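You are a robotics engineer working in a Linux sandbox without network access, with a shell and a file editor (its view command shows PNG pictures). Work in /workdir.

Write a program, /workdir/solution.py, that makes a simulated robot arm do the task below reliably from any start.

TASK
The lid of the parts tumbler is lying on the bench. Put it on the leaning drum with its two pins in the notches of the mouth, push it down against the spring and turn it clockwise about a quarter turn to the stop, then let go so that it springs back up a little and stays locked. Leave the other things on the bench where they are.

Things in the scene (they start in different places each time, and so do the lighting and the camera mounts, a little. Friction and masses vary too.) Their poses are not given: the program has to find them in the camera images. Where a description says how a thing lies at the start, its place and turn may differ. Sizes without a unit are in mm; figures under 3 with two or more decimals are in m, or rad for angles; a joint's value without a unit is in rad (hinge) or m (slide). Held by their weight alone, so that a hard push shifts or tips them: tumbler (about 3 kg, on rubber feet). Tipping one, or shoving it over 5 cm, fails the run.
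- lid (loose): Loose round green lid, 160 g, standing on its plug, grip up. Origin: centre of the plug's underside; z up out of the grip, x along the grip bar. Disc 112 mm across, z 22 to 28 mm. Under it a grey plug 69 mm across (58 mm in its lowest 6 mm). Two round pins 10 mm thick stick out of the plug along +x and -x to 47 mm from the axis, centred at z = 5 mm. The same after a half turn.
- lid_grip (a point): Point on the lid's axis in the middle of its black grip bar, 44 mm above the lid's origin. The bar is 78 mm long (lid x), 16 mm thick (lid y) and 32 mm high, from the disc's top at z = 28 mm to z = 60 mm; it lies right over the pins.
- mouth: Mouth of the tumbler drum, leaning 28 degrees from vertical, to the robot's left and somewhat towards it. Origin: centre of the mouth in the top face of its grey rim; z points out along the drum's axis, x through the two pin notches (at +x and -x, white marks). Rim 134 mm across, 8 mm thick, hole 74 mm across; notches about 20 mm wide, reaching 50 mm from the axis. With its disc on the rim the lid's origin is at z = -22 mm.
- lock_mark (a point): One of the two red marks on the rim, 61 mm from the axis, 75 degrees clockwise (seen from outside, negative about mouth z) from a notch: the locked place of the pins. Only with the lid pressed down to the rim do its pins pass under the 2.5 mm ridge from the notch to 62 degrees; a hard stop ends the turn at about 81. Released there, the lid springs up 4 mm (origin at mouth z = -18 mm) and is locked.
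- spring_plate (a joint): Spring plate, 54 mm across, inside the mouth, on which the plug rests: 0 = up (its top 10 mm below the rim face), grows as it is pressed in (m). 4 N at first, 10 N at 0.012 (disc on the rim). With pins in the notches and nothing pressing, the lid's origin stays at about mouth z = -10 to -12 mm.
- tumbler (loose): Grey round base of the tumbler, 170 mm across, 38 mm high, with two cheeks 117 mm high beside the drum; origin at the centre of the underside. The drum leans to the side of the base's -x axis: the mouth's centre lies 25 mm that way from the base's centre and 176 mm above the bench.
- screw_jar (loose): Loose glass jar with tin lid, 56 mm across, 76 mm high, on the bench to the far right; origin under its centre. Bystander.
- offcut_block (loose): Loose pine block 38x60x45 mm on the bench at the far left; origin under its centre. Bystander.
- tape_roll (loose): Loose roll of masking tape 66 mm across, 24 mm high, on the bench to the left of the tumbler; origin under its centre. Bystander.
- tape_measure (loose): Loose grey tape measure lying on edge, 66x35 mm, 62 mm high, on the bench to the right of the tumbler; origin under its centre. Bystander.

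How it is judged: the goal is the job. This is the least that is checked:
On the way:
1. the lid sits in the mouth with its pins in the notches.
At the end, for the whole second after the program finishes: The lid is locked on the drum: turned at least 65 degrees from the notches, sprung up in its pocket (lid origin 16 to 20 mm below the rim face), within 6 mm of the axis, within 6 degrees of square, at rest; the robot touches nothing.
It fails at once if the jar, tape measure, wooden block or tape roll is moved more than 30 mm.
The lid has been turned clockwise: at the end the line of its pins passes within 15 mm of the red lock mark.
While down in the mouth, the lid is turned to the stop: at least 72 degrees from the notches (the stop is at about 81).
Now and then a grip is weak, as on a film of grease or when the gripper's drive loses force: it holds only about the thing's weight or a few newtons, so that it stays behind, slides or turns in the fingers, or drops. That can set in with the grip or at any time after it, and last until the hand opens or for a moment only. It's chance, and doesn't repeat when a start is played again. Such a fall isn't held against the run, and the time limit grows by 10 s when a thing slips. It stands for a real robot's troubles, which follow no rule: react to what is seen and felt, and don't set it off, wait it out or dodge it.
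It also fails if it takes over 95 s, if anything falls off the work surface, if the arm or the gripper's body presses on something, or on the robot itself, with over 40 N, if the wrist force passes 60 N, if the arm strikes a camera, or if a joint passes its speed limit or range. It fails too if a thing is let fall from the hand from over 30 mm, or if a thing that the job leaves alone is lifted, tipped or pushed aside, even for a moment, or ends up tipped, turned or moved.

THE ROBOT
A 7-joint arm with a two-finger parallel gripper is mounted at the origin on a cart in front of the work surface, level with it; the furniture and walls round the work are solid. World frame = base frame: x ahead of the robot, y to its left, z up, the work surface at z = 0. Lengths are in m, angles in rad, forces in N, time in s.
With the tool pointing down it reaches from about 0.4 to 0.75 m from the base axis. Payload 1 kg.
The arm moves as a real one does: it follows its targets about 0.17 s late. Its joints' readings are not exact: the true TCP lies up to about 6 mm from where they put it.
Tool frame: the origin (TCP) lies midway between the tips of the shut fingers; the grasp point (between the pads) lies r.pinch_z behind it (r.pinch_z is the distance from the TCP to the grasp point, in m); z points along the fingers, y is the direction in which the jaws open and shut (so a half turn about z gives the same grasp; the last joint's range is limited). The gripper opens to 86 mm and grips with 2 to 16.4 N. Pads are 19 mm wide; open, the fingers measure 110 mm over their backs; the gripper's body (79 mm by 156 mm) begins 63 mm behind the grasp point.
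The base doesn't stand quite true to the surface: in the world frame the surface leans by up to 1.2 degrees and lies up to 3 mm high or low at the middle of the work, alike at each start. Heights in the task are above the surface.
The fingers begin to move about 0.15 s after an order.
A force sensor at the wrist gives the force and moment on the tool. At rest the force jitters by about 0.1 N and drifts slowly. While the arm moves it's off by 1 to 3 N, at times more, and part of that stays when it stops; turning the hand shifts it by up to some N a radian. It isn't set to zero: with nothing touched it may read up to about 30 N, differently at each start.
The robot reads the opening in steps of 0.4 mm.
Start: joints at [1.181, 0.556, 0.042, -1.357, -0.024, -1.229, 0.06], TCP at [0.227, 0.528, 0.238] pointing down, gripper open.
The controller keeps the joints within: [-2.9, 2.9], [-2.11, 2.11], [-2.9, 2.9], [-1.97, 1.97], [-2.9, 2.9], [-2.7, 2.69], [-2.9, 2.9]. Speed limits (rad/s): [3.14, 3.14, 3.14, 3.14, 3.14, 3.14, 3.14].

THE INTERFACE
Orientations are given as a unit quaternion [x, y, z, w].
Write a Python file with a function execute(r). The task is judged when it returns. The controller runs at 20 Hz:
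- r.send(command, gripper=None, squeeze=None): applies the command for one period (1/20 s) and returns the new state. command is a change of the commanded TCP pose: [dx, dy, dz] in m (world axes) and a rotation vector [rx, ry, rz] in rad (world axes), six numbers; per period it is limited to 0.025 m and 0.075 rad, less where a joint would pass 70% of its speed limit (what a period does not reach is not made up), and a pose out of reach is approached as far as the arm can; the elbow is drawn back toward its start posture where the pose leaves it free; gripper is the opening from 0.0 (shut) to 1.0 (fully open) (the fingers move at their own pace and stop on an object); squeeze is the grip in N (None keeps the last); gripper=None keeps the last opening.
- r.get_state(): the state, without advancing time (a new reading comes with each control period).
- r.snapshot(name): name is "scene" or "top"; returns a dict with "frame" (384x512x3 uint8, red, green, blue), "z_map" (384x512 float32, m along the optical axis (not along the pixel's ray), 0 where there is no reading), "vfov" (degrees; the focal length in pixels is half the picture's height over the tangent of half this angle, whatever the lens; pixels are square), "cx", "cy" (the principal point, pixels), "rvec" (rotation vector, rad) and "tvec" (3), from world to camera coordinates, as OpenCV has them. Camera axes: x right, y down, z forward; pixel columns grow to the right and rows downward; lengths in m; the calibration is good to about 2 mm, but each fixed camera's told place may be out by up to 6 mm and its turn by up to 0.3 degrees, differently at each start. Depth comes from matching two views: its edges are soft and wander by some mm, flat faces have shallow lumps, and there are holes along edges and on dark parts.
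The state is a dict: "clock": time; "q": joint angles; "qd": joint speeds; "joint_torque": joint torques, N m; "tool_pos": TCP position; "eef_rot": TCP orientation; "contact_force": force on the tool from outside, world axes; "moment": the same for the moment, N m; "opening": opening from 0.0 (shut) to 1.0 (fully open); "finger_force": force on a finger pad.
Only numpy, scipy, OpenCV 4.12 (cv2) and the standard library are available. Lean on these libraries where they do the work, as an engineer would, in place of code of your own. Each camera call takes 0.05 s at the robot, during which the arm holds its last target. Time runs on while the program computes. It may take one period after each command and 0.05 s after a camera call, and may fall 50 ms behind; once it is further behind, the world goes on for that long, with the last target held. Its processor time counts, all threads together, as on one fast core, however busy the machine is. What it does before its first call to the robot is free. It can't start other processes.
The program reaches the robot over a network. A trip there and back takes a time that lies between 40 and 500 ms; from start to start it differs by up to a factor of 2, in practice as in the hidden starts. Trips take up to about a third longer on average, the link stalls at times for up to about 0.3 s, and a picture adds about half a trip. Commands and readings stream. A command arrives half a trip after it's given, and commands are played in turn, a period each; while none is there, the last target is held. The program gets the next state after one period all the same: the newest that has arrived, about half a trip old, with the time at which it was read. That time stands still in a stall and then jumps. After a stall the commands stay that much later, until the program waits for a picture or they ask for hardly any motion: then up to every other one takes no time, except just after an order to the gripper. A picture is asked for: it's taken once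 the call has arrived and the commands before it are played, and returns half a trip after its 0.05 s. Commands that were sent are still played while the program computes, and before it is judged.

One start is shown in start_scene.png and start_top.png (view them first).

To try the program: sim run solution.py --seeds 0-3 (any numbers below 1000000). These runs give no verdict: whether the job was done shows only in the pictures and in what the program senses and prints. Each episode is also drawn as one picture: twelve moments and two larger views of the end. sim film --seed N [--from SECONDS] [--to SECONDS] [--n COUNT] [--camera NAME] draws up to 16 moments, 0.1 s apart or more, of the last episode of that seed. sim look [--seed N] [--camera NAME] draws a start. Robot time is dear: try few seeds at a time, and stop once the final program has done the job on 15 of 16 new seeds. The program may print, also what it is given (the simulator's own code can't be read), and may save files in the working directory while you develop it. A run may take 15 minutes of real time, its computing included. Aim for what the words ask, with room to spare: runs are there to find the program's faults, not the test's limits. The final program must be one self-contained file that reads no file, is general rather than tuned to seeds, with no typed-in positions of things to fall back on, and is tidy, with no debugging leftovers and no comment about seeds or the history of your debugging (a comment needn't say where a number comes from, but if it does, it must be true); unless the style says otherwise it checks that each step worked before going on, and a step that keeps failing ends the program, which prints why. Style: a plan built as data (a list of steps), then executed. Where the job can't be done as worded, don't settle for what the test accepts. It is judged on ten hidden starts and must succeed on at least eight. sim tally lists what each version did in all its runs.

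View /workdir/start_scene.png

View /workdir/start_top.png

```bash
cd /workdir; ls -la; sim --help; sim run --help; sim film --help; sim look --help; nproc; python3 -c "import matplotlib; print(matplotlib.__version__)"
```

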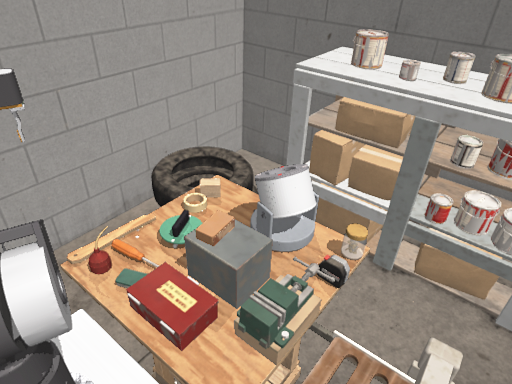

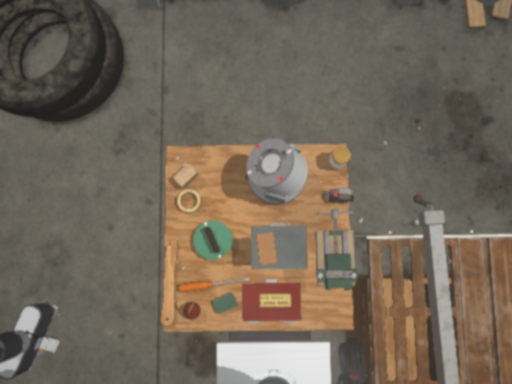

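```text
total 512
drwxr-xr-x  3 agent agent   4096 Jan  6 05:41 .
drwxr-xr-x 23 root  root    4096 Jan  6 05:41 ..
drwxr-xr-x  2 agent agent   4096 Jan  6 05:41 pics
-rw-r--r--  1 agent agent 301597 Jan  1  1970 start_scene.png
-rw-r--r--  1 agent agent 207729 Jan  1  1970 start_top.png
usage: sim [-h] {run,look,film,tally} ...

positional arguments:
  {run,look,film,tally}

options:
  -h, --help            show this help message and exit
usage: sim run [-h] [--seeds SEEDS] [--film] program

positional arguments:
  program

options:
  -h, --help     show this help message and exit
  --seeds SEEDS
  --film
usage: sim film [-h] [--seed SEED] [--from START] [--to STOP] [--n N]
                [--camera CAMERA]

options:
  -h, --help       show this help message and exit
  --seed SEED
  --from START
  --to STOP
  --n N
  --camera CAMERA
usage: sim look [-h] [--seed SEED] [--camera CAMERA]

options:
  -h, --help       show this help message and exit
  --seed SEED
  --camera CAMERA
4
Traceback (most recent call last):
  File "<string>", line 1, in <module>
    import matplotlib; print(matplotlib.__version__)
    ^^^^^^^^^^^^^^^^^
ModuleNotFoundError: No module named 'matplotlib'
```

```bash
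cd /workdir; mkdir -p data; cat > grab.py <<'E'
import numpy as np, pickle, time, os
def execute(r):
    s=r.get_state(); print(s, r.pinch_z)
    d={'state':s,'top':[r.snapshot('top') for _ in range(4)],'scene':[r.snapshot('scene') for _ in range(4)]}
    print(r.get_state()['clock'])
    n=len(os.listdir('data'))
    pickle.dump(d,open('data/g_%d_%d.pkl'%(n,int(time.time()*1000)%100000),'wb'))
    for c in ('top','scene'): print({k:v for k,v in d[c][0].items() if k not in('frame','z_map')})
E
sim run grab.py --seeds 0-3; ls data pics
```

```text
seed 0: ran (6.82 s)
  peaks (forces smoothed over 0.04 s; joint_speed as a share of its limit): {'wrist_N': 0.15, 'joint_speed': 0.0}
  printed:
    {'clock': 0.0, 'q': array([ 1.18103735,  0.55586357,  0.04380623, -1.35714469, -0.02145226,
           -1.2293261 ,  0.06033281]), 'qd': array([-0.00904854, -0.00126574, -0.00583921,  0.00088683, -0.00189621,
            0.00366919, -0.00016575]), 'joint_torque': array([-6.50809163e-01, -4.01086217e+01, -1.88846201e+00,  1.25556231e+01,
           -6.72167946e-01, -2.32491376e-02,  6.28920570e-02]), 'tool_pos': array([0.22591522, 0.5287256 , 0.23819137]), 'eef_rot': array([ 0.83505826,  0.5501596 , -0.00095607, -0.0010945 ]), 'contact_force': array([  6.24950497,  12.06010296, -20.20376912]), 'moment': array([ 0.29100635, -0.3705733 , -0.13263146]), 'finger_force': 0.0, 'opening': 0.9988543371522095} 0.0115
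    5.3167
    {'vfov': 42.151914947129676, 'cx': 256.4267431966564, 'cy': 189.96377330983856, 'rvec': array([ 2.16732672, -2.16243622,  0.1050258 ]), 'tvec': array([0.04883446, 0.56967902, 1.39349286])}
    {'vfov': 54.82530090760642, 'cx': 250.254514468184, 'cy': 191.78588136218983, 'rvec': array([ 2.00347112, -1.0164264 ,  0.45454742]), 'tvec': array([-0.30278014,  0.37862615,  0.59957561])}
seed 1: ran (5.52 s)
  peaks (forces smoothed over 0.04 s; joint_speed as a share of its limit): {'wrist_N': 0.15, 'joint_speed': 0.0}
  printed:
    {'clock': 0.0, 'q': array([ 1.1810568 ,  0.55588139,  0.04377911, -1.35716404, -0.02144677,
           -1.22927466,  0.06029437]), 'qd': array([-0.00879674, -0.00062625, -0.00255398,  0.00237647, -0.00168007,
            0.00236214,  0.00032757]), 'joint_torque': array([-6.41612691e-01, -4.00401912e+01, -1.85556498e+00,  1.26370820e+01,
           -6.11210939e-01,  3.03296279e-03,  6.18206196e-02]), 'tool_pos': array([0.22591744, 0.52872956, 0.23817593]), 'eef_rot': array([ 0.8350491 ,  0.55017351, -0.00094813, -0.00109533]), 'contact_force': array([  1.8093634 , -11.46262945,  -5.20888105]), 'moment': array([-0.12449916,  0.03945692, -0.14253444]), 'finger_force': 0.0, 'opening': 0.9988543371522095} 0.0115
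    4.05
    {'vfov': 42.151914947129676, 'cx': 256.4267431966564, 'cy': 189.96377330983856, 'rvec': array([ 2.15852975, -2.20072722,  0.08330053]), 'tvec': array([0.0427299 , 0.53370318, 1.4028127 ])}
    {'vfov': 54.82530090760642, 'cx': 250.254514468184, 'cy': 191.78588136218983, 'rvec': array([ 2.0106641 , -0.99424591,  0.47804768]), 'tvec': array([-0.31154979,  0.39181665,  0.57653059])}
seed 2: ran (7.54 s)
  peaks (forces smoothed over 0.04 s; joint_speed as a share of its limit): {'wrist_N': 0.15, 'joint_speed': 0.0}
  printed:
    {'clock': 0.0, 'q': array([ 1.18108297,  0.55588206,  0.04379162, -1.3571465 , -0.02146792,
           -1.22925906,  0.06030733]), 'qd': array([-6.25320066e-03,  6.07790222e-05, -3.38121385e-03, -3.68517359e-04,
           -1.89263336e-03,  1.48353503e-03, -2.04706772e-04]), 'joint_torque': array([-6.52043675e-01, -4.01030026e+01, -1.95783975e+00,  1.25548767e+01,
           -6.53420685e-01, -1.86048580e-02, -1.11263314e-02]), 'tool_pos': array([0.22590834, 0.52874861, 0.23818159]), 'eef_rot': array([ 0.83504072,  0.55018626, -0.00093101, -0.00109975]), 'contact_force': array([ -0.46682524,  -4.39643792, -17.32911564]), 'moment': array([ 0.16196587,  0.23389505, -0.06469715]), 'finger_force': 0.0, 'opening': 0.9988543371522095} 0.0115
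    6.0083
    {'vfov': 42.151914947129676, 'cx': 256.4267431966564, 'cy': 189.96377330983856, 'rvec': array([ 2.13107494, -2.19638894,  0.09438577]), 'tvec': array([0.05494609, 0.55221693, 1.42118706])}
    {'vfov': 54.82530090760642, 'cx': 250.254514468184, 'cy': 191.78588136218983, 'rvec': array([ 2.02572652, -0.99382407,  0.47710251]), 'tvec': array([-0.3163037 ,  0.37064823,  0.60723492])}
seed 3: ran (6.52 s)
  peaks (forces smoothed over 0.04 s; joint_speed as a share of its limit): {'wrist_N': 0.15, 'joint_speed': 0.0}
  printed:
    {'clock': 0.0, 'q': array([ 1.18106411,  0.55587856,  0.04377219, -1.35714871, -0.02142059,
           -1.22928491,  0.06031347]), 'qd': array([-7.15202567e-03,  4.00622893e-04, -4.75294893e-03,  3.24027386e-05,
           -2.72687564e-03,  7.38367179e-06, -4.29260015e-04]), 'joint_torque': array([-5.82568897e-01, -4.00737804e+01, -1.92211295e+00,  1.24923824e+01,
           -6.55199753e-01,  2.11139125e-02,  7.61023544e-02]), 'tool_pos': array([0.22591064, 0.52873474, 0.23818191]), 'eef_rot': array([ 0.83505645,  0.55016234, -0.00095127, -0.00110596]), 'contact_force': array([ 5.6819105 , -0.03446319,  0.50792849]), 'moment': array([ 0.00120278, -0.07779087, -0.0420277 ]), 'finger_force': 0.0, 'opening': 0.9988543371522095} 0.0115
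    5.0167
    {'vfov': 42.151914947129676, 'cx': 256.4267431966564, 'cy': 189.96377330983856, 'rvec': array([ 2.15721858, -2.18574444,  0.08133595]), 'tvec': array([0.04476977, 0.54841958, 1.42190947])}
    {'vfov': 54.82530090760642, 'cx': 250.254514468184, 'cy': 191.78588136218983, 'rvec': array([ 2.03993492, -0.93873089,  0.48151606]), 'tvec': array([-0.31618731,  0.37682426,  0.60004251])}
4 run
data:
g_0_17668.pkl
g_1_18114.pkl
g_2_18612.pkl
g_3_18967.pkl

pics:
```

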